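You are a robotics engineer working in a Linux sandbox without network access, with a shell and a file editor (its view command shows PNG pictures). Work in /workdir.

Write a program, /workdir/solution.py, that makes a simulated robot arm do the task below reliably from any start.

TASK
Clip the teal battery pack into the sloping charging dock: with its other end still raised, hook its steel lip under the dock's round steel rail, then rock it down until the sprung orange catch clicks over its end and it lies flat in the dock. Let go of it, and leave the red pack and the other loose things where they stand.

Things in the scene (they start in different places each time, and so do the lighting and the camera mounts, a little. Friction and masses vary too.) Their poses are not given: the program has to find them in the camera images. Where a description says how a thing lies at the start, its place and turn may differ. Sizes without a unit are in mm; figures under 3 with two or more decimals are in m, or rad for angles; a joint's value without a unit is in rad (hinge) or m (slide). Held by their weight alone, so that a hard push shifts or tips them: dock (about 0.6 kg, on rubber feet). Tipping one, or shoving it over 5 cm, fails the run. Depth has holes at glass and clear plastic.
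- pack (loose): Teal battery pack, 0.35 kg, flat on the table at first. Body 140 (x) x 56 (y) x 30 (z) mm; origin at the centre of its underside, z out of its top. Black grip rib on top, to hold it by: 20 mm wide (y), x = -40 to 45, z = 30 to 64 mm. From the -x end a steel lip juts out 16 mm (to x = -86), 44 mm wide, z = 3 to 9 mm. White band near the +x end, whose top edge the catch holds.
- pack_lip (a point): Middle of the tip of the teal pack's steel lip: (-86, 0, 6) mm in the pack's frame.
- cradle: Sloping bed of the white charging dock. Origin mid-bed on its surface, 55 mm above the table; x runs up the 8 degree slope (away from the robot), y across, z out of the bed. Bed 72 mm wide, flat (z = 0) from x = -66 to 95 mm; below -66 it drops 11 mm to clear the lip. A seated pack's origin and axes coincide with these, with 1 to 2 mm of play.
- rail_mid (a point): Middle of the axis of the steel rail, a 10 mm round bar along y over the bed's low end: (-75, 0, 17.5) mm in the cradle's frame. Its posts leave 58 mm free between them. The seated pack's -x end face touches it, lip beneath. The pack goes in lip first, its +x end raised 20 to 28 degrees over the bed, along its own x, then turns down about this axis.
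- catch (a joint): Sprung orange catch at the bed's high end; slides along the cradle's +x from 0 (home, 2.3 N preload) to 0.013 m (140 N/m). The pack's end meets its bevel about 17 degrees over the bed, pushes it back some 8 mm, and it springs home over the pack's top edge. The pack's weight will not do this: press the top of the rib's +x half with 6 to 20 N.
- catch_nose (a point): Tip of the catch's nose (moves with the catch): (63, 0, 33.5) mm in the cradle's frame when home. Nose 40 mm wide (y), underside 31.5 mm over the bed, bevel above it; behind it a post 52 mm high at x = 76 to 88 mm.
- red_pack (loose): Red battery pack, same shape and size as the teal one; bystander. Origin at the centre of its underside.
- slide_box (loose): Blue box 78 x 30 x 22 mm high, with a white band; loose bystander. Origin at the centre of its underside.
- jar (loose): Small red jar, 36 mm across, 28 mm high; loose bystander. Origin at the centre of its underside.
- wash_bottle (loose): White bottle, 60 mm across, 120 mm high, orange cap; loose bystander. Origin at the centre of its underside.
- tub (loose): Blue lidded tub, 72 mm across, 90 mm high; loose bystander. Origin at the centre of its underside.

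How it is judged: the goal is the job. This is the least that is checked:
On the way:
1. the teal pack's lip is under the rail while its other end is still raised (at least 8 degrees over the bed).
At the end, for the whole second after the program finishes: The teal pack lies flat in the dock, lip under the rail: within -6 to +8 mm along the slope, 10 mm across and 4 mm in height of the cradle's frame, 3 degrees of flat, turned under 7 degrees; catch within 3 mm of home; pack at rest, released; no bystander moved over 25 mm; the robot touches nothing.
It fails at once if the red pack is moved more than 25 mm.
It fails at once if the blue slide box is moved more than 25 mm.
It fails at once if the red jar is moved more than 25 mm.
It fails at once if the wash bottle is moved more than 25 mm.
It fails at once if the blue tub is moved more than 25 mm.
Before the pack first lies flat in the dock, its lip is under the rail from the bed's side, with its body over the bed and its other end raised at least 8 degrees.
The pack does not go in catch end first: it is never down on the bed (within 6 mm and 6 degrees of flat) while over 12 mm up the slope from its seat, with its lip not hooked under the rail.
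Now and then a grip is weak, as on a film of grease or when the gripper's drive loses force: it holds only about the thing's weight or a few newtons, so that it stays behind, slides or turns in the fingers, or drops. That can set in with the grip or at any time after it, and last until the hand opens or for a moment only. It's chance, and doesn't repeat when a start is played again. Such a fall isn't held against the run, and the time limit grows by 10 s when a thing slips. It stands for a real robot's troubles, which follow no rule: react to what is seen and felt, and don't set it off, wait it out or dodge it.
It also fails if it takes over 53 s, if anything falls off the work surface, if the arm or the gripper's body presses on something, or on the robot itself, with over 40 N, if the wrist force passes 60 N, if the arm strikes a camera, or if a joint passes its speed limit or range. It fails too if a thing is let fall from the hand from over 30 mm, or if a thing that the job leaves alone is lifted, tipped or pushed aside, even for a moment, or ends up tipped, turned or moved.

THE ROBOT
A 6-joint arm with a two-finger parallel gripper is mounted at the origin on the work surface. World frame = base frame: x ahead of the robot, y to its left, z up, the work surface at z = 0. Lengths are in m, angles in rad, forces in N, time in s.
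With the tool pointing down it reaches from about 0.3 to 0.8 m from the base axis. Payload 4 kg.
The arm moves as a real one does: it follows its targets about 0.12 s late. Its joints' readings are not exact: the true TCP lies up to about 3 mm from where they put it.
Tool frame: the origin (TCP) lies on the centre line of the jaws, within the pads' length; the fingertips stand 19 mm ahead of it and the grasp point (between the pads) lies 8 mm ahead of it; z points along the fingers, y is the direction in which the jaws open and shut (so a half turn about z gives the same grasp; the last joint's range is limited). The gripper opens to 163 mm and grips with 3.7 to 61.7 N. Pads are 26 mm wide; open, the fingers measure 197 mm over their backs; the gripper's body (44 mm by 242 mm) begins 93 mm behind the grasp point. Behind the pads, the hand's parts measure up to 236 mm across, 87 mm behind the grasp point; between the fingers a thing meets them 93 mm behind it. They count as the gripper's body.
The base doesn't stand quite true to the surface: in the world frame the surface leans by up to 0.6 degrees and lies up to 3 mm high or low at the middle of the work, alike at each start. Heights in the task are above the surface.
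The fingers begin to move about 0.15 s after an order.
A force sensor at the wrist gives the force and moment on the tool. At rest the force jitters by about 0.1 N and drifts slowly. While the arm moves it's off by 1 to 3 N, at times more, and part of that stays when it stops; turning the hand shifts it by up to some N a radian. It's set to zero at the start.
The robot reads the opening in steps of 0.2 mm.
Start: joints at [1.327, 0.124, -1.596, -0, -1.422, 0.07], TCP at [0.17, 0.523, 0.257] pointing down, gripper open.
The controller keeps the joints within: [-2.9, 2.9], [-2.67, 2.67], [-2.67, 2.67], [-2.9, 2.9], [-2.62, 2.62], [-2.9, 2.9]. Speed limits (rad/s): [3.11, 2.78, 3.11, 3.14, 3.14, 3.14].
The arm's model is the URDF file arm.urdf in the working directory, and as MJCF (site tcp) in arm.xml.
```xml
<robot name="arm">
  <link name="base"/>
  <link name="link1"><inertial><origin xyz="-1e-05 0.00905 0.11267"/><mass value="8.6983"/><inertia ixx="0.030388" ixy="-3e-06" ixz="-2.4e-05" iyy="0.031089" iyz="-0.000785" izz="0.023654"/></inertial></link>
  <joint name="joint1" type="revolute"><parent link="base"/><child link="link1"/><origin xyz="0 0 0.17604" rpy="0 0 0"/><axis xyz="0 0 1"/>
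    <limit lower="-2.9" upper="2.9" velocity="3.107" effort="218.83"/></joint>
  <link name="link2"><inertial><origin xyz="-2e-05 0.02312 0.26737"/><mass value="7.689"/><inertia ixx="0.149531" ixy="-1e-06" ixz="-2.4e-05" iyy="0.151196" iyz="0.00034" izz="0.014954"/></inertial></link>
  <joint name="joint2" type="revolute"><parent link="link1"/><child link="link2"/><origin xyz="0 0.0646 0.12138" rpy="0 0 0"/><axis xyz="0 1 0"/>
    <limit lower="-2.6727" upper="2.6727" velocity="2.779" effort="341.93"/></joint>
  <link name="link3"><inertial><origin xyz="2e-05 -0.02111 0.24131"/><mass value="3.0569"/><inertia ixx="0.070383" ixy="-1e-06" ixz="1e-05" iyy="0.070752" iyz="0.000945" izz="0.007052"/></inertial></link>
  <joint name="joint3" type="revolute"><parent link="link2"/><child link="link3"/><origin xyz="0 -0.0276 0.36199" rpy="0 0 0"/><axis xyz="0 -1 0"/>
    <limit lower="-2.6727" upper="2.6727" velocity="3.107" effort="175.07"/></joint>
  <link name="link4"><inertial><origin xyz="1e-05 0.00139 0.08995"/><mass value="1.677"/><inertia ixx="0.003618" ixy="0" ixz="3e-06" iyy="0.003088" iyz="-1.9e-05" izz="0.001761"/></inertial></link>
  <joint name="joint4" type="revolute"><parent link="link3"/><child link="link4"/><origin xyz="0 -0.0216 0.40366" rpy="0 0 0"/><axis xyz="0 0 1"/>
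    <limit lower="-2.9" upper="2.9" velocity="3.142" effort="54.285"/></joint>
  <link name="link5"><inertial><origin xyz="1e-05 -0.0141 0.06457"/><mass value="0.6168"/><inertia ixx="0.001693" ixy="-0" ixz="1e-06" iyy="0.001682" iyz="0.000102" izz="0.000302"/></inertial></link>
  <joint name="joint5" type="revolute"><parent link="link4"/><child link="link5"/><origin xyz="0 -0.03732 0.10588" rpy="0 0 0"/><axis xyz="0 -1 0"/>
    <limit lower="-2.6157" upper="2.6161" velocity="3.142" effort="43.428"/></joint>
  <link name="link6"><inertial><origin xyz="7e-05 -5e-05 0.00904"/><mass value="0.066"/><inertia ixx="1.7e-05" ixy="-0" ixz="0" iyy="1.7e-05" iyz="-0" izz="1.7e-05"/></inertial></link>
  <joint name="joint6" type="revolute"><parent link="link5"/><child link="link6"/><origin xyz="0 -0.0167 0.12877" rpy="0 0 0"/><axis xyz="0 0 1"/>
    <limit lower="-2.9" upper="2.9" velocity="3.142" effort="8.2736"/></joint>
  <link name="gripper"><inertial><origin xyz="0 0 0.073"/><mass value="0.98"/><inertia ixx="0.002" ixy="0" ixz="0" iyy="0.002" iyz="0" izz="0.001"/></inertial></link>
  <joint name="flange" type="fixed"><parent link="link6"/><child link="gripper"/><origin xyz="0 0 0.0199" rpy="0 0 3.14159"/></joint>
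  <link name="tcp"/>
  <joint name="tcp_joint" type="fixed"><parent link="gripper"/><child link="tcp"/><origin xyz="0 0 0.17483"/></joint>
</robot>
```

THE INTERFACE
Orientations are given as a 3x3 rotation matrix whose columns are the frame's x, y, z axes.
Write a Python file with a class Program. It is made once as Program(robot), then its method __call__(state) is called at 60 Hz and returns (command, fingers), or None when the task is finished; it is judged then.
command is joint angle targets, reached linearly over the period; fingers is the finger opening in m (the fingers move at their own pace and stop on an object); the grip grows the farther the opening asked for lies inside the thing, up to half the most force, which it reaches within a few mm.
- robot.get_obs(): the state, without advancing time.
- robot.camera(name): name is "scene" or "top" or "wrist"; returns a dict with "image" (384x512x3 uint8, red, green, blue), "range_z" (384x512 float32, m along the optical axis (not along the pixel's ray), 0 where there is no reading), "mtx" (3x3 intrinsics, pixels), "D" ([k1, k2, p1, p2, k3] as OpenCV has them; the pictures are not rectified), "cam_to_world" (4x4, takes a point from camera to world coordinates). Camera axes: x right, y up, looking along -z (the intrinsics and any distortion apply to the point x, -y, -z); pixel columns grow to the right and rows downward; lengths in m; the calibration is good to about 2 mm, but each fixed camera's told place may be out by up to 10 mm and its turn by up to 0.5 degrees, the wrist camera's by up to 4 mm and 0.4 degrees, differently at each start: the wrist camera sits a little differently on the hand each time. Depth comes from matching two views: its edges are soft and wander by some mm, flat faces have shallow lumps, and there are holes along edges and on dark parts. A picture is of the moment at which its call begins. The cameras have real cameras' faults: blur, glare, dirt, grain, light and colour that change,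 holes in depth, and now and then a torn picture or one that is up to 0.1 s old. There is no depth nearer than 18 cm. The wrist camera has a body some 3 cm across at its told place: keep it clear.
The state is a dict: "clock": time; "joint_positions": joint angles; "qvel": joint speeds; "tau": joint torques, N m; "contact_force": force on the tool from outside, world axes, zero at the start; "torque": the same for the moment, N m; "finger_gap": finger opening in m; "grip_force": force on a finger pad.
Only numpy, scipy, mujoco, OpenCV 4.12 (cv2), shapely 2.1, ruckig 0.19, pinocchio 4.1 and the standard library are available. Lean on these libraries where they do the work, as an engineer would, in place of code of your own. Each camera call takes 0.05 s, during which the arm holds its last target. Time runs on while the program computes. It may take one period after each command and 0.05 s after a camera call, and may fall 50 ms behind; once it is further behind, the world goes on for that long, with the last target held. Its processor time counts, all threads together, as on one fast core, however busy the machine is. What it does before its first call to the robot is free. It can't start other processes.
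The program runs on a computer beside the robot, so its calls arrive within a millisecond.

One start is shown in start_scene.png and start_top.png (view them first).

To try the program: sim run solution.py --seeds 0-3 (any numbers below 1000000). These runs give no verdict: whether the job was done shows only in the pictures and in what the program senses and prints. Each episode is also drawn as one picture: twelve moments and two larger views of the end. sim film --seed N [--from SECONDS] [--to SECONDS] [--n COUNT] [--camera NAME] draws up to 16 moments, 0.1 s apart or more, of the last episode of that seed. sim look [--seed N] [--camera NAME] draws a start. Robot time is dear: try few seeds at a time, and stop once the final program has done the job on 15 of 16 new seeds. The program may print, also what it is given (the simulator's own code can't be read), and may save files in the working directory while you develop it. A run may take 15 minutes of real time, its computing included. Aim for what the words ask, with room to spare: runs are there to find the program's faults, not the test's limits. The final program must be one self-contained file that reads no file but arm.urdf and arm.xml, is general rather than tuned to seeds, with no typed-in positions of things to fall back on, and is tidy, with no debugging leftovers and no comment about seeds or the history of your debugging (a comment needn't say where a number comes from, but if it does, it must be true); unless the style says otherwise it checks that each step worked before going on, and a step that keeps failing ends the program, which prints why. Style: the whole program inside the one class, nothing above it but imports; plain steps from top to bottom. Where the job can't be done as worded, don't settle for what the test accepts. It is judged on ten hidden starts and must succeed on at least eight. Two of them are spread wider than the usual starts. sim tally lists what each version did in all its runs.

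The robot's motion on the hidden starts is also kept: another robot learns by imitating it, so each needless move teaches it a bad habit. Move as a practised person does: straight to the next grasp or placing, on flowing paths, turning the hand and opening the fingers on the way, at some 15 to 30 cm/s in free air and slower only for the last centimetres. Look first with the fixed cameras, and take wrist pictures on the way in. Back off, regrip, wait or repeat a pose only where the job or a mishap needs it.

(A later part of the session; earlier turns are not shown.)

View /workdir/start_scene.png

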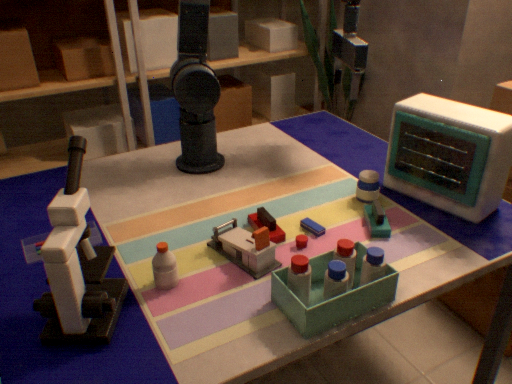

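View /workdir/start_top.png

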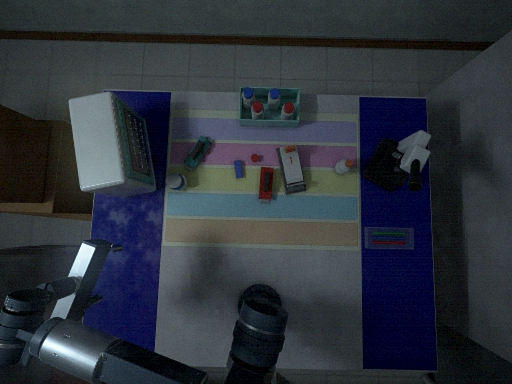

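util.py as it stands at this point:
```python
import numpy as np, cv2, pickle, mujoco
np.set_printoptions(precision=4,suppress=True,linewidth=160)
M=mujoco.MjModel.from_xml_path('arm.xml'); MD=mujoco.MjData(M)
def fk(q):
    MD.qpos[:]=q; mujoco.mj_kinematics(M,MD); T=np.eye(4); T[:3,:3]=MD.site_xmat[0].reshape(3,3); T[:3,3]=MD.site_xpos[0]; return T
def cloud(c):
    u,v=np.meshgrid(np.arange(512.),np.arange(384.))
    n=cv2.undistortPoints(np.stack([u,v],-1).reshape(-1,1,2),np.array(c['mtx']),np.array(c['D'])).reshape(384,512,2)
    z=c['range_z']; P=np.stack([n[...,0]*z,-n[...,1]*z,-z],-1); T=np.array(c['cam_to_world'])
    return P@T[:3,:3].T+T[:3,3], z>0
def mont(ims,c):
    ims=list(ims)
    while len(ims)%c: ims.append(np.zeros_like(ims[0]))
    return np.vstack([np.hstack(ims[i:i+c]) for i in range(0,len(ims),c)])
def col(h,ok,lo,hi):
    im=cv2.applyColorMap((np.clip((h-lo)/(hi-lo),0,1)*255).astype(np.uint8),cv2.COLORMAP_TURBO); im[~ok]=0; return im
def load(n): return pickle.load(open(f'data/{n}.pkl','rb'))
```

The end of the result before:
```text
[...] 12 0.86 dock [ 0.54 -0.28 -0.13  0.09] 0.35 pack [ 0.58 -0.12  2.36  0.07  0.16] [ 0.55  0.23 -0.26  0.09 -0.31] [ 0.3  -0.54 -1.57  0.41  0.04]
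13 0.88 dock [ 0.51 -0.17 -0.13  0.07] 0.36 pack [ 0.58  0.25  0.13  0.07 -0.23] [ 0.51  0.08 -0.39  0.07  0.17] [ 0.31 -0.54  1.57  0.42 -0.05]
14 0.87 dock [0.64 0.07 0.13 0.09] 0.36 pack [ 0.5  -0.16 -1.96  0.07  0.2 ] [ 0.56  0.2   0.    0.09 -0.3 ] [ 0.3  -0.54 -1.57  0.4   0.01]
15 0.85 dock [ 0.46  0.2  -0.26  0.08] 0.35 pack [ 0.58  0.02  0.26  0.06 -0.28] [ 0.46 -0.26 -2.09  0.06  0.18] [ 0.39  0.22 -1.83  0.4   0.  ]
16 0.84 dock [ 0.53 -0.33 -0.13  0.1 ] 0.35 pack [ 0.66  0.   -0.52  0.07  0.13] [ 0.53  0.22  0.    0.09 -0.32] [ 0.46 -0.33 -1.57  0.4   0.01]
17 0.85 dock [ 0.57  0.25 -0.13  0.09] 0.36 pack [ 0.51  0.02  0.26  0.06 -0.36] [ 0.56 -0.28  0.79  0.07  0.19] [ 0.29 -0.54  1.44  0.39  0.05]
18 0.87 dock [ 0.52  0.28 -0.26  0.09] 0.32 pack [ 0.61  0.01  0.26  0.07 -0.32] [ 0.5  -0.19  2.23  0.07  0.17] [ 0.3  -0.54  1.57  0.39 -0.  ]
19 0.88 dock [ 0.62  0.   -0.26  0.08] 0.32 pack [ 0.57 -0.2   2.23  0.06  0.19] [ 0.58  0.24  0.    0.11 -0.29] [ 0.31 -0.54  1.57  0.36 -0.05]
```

```bash
cd /workdir; cat > explore.py <<'E'
import numpy as np, pickle, time, mujoco
from scipy.spatial.transform import Rotation as R
class Program:
    def __init__(s, robot):
        s.r=robot; s.m=mujoco.MjModel.from_xml_path('arm.xml'); s.d=mujoco.MjData(s.m); s.g=s.run(); s.f=.16; s.log=[]; s.pics=[]
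    def fk(s,q):
        s.d.qpos[:]=q; mujoco.mj_kinematics(s.m,s.d); mujoco.mj_comPos(s.m,s.d); return s.d.site_xpos[0].copy(), s.d.site_xmat[0].reshape(3,3).copy()
    def ik(s,p,Rm,q):
        q=q.copy(); J=np.zeros((6,6))
        for _ in range(30):
            a,b=s.fk(q); e=np.r_[p-a,R.from_matrix(Rm@b.T).as_rotvec()]
            if abs(e).max()<1e-6: break
            mujoco.mj_jacSite(s.m,s.d,J[:3],J[3:],0); q+=np.clip(np.linalg.solve(J,e),-.3,.3)
        return q
    def go(s,p,yaw,T,pitch=0):
        Rm=R.from_euler('ZYX',[yaw,-pitch,np.pi]).as_matrix(); q0=s.q; q1=s.ik(np.array(p),Rm,q0); n=int(T*60)
        for i in range(1,n+1):
            u=i/n; s.q=q0+(q1-q0)*u**3*(10-15*u+6*u*u); yield
    def wait(s,T):
        for _ in range(int(T*60)): yield
    def pic(s,n):
        st=s.r.get_obs(); c=s.r.camera('wrist'); c['st']=st; c['name']=n; s.pics.append(c)
    def run(s):
        s.q=np.array(s.st['joint_positions'])
        dk=(.565,-.08,0.0); pk=(.60,-.28,1.31)
        s.f=.06
        yield from s.go([dk[0]-.02,dk[1],.25],dk[2],2.0); yield from s.wait(.4); s.pic('d')
        yield from s.go([dk[0]-.0,dk[1],.15],dk[2],.7); yield from s.wait(.4); s.pic('d')
        yield from s.go([dk[0]-.02,dk[1]+.12,.16],dk[2],.7); yield from s.wait(.4); s.pic('d')
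        yield from s.go([dk[0]-.12,dk[1],.16],dk[2],.9,.5); yield from s.wait(.4); s.pic('d')
        yield from s.go([dk[0]+.08,dk[1],.16],dk[2],.9,0); yield from s.wait(.4); s.pic('d')
        yield from s.go([pk[0],pk[1],.2],pk[2],1.2); yield from s.wait(.4); s.pic('p')
        yield from s.go([pk[0],pk[1],.11],pk[2],.6); yield from s.wait(.4); s.pic('p')
        yield from s.go([pk[0],pk[1],.057],pk[2],.6); yield from s.wait(.4); s.pic('p')
        s.f=.005; yield from s.wait(1.); s.pic('g')
        yield from s.go([pk[0],pk[1],.2],pk[2],.8); yield from s.wait(.4); s.pic('g')
        yield from s.go([dk[0]-.03,dk[1]-.1,.2],dk[2],1.2,.3); s.pic('m'); yield from s.wait(.4); s.pic('g')
        yield from s.go([dk[0]-.02,dk[1],.2],dk[2],.8,.56); yield from s.wait(.4); s.pic('g')
        pickle.dump((s.pics,s.log),open('data/e.pkl','wb'))
    def __call__(s, st):
        s.st=st
        try: next(s.g)
        except StopIteration: return None
        s.log.append(dict(st,cmd=s.q.copy(),f=s.f))
        return s.q,s.f
E
sim run explore.py --seeds 3; python3 - <<'E'
from util import *
pics,log=load('e')
del pics[10]
cv2.imwrite('m1.png',mont([p['image'][...,::-1] for p in pics],4))
cv2.imwrite('m2.png',mont([col(cloud(p)[0][...,2],p['range_z']>0,-.01,.2 if i>8 else .12) for i,p in enumerate(pics)],4))
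E
```

View /workdir/m1.png

View /workdir/m2.png

```text
seed 3: ran (17.75 s)
  peaks (forces smoothed over 0.04 s; joint_speed as a share of its limit): {'wrist_N': 5.63, 'joint_speed': 0.78}
seed 3 drawn, picture: /workdir/pics/film_23_3.png
1 run
```

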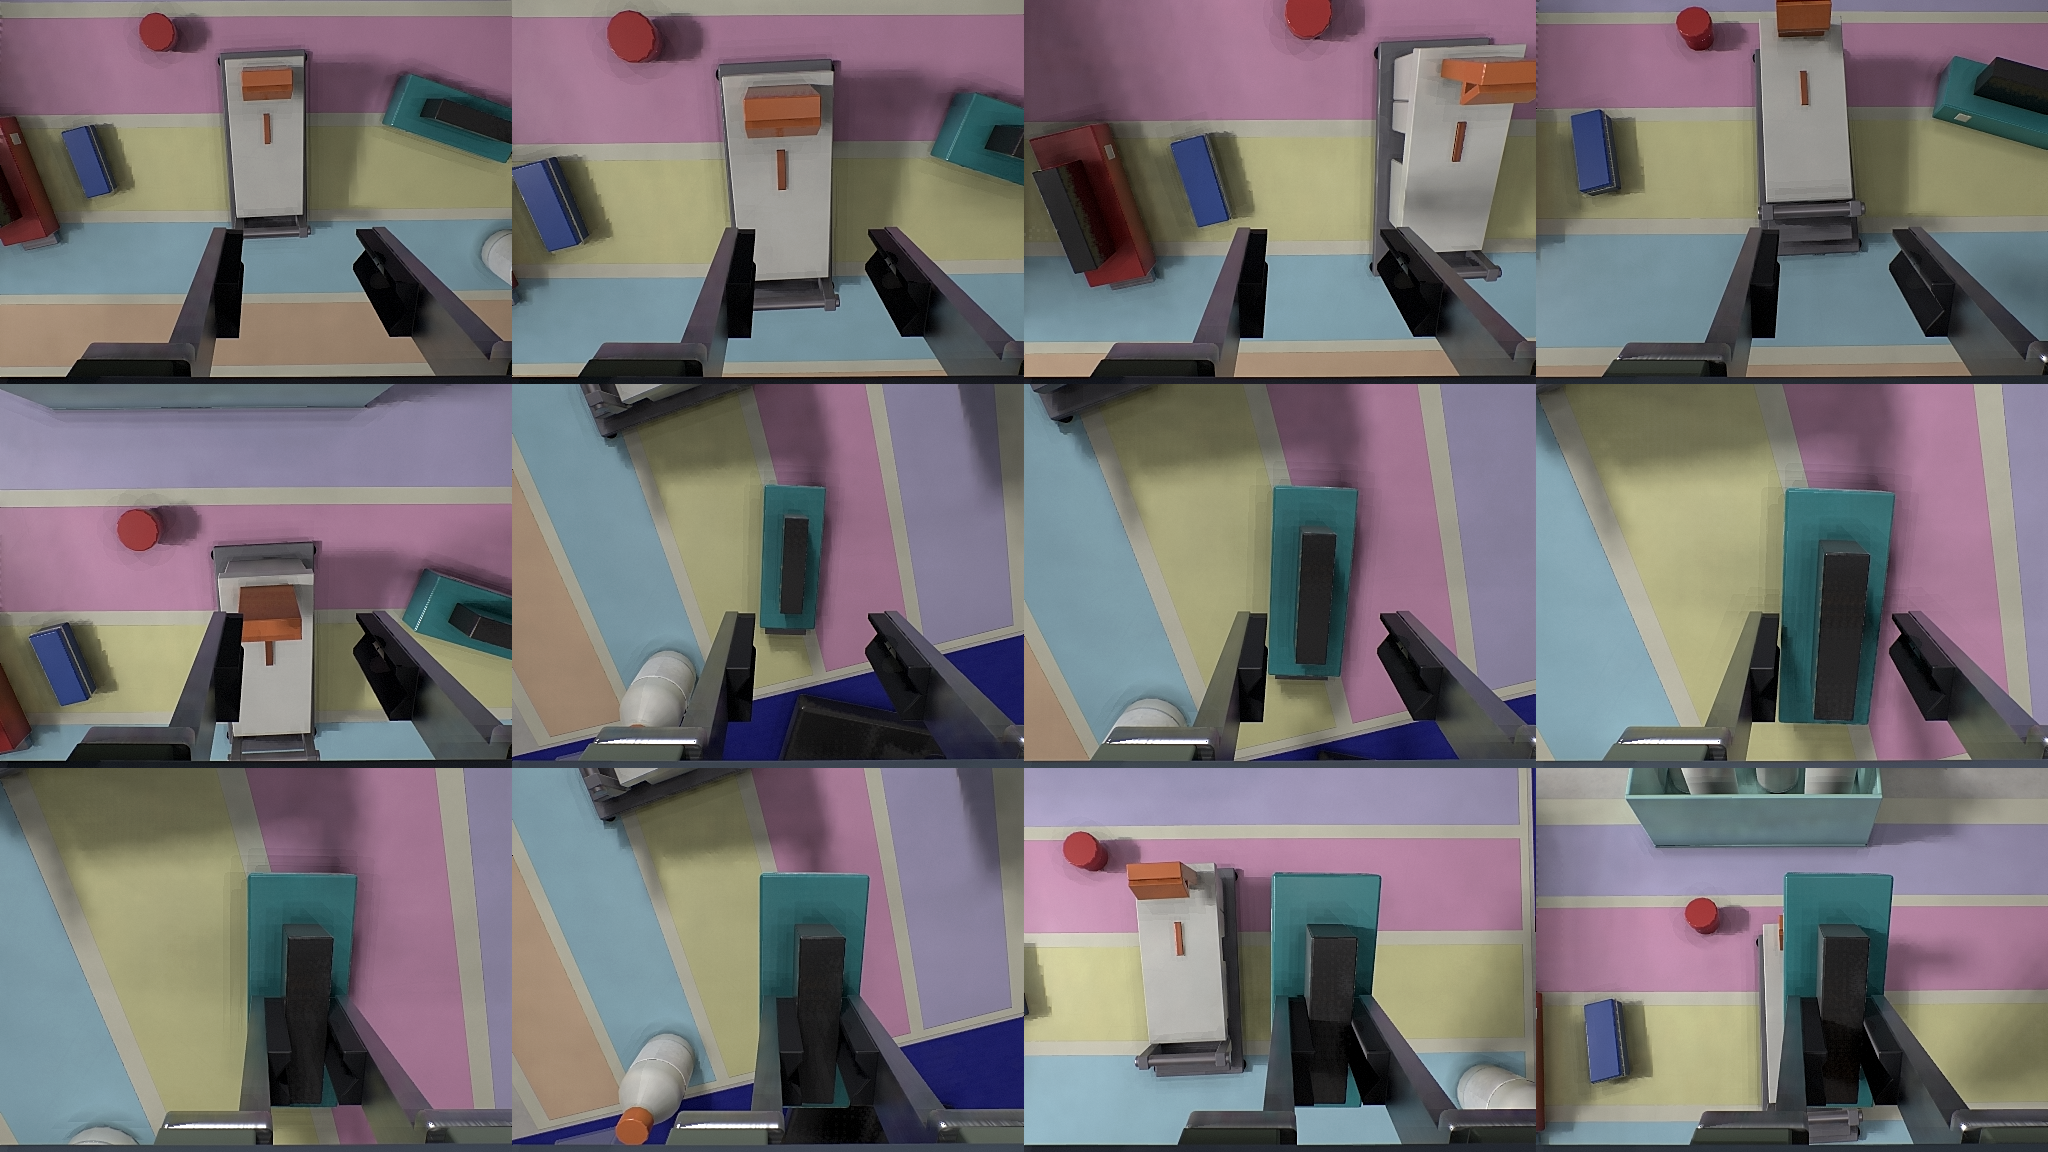

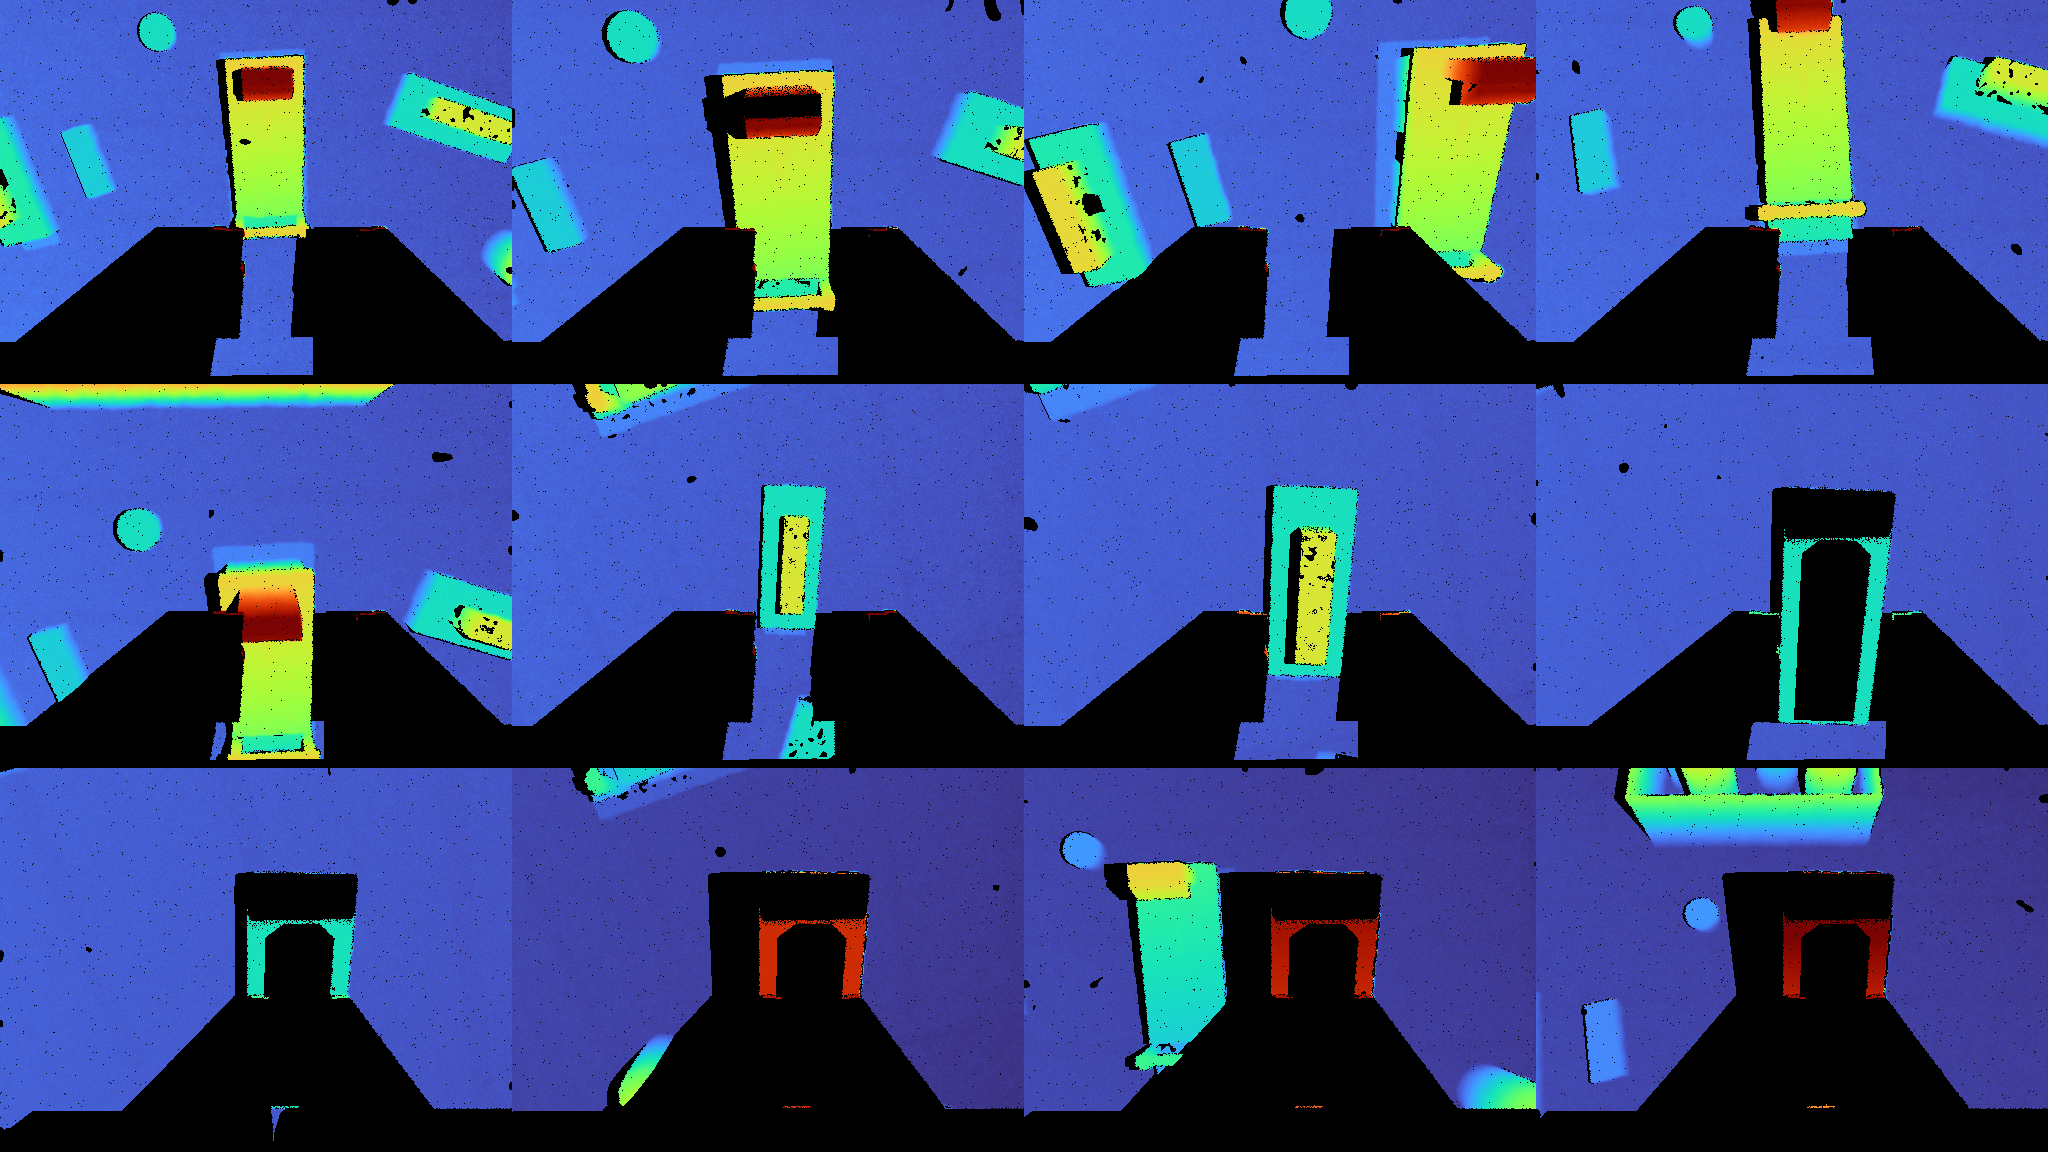

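```bash
cd /workdir; cat >> util.py <<'E'
def plot(series,t,W=1600,Hh=220):
    rows=[]
    for name,Y in series:
        Y=np.asarray(Y).reshape(len(t),-1); im=np.full((Hh,W,3),255,np.uint8); lo,hi=np.nanmin(Y),np.nanmax(Y)+1e-9
        X=60+(t-t[0])/(t[-1]-t[0])*(W-70); y=lambda v:Hh-15-(v-lo)/(hi-lo)*(Hh-30)
        st=1 if t[-1]-t[0]>6 else .5
        for s in np.arange(np.ceil(t[0]),t[-1],st):
            x=int(60+(s-t[0])/(t[-1]-t[0])*(W-70)); cv2.line(im,(x,0),(x,Hh),(225,)*3); cv2.putText(im,f'{s:g}',(x,Hh-2),0,.4,(0,0,0))
        for v in np.linspace(lo,hi,5): cv2.line(im,(60,int(y(v))),(W,int(y(v))),(225,)*3); cv2.putText(im,f'{v:.3g}',(0,int(y(v))+4),0,.4,(0,0,0))
        for k in range(Y.shape[1]): cv2.polylines(im,[np.c_[X,y(Y[:,k])].astype(np.int32)],False,[(0,0,255),(0,160,0),(255,0,0),(0,0,0),(200,0,200),(0,150,200)][k],1,cv2.LINE_AA)
        cv2.putText(im,name,(70,14),0,.5,(0,0,0)); rows.append(im)
    return np.vstack(rows)
E
python3 - <<'E'
from util import *
pics,log=load('e')
t=np.array([l['clock'] for l in log]); g=lambda k:np.array([l[k] for l in log])
p=np.array([fk(q)[:3,3] for q in g('joint_positions')]); pc=np.array([fk(q)[:3,3] for q in g('cmd')])
best=[]
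for lag in np.arange(.08,.16,.01):
    e=p-np.array([np.interp(t-lag,t,pc[:,k]) for k in range(3)]).T; best.append((e.std(),lag,e))
_,lag,e=min(best,key=lambda a:a[0]); print(lag)
cv2.imwrite('m1.png',plot([('p',p),('err mm',e*1000),('F',g('contact_force')),('T',g('torque')),('gap',g('finger_gap')),('grip',g('grip_force'))],t))
for c in pics: print((np.linalg.inv(fk(c['st']['joint_positions']))@c['cam_to_world'])[:3,3], fk(c['st']['joint_positions'])[:3,3],c['st']['finger_gap'])
z=lambda i,a,b,c,d:cv2.resize(pics[i]['image'][a:b,c:d,::-1],None,fx=3,fy=3,interpolation=cv2.INTER_CUBIC)
cv2.imwrite('m2.png',np.hstack([z(1,40,320,190,350),z(2,20,300,340,512),z(3,0,280,200,350),z(11,40,320,80,240)]))
E
```

View /workdir/m1.png

View /workdir/m2.png

View /workdir/pics/film_23_3.png

```text
0.12999999999999998
[ 0.0799 -0.0222 -0.1547] [ 0.5451 -0.0796  0.2501] 0.06003
[ 0.0799 -0.0222 -0.1547] [ 0.5644 -0.0807  0.1497] 0.06003
[ 0.0799 -0.0222 -0.1547] [0.5456 0.0408 0.1609] 0.06003
[ 0.0799 -0.0222 -0.1547] [ 0.444  -0.0802  0.1575] 0.06003
[ 0.0799 -0.0222 -0.1547] [ 0.6463 -0.0802  0.1648] 0.06003
[ 0.0799 -0.0222 -0.1547] [ 0.6001 -0.279   0.1997] 0.06003
[ 0.0799 -0.0222 -0.1547] [ 0.6003 -0.2802  0.1103] 0.06003
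[ 0.0799 -0.0222 -0.1547] [ 0.5993 -0.2798  0.0561] 0.06003
[ 0.0799 -0.0222 -0.1547] [ 0.6    -0.2801  0.0569] 0.019836
[ 0.0799 -0.0222 -0.1547] [ 0.6006 -0.2803  0.2006] 0.019836
[ 0.0799 -0.0222 -0.1547] [ 0.5322 -0.1831  0.1995] 0.019836
[ 0.0799 -0.0222 -0.1547] [ 0.5344 -0.1803  0.1996] 0.019836
[ 0.0799 -0.0222 -0.1547] [ 0.5451 -0.0794  0.1995] 0.019836
```

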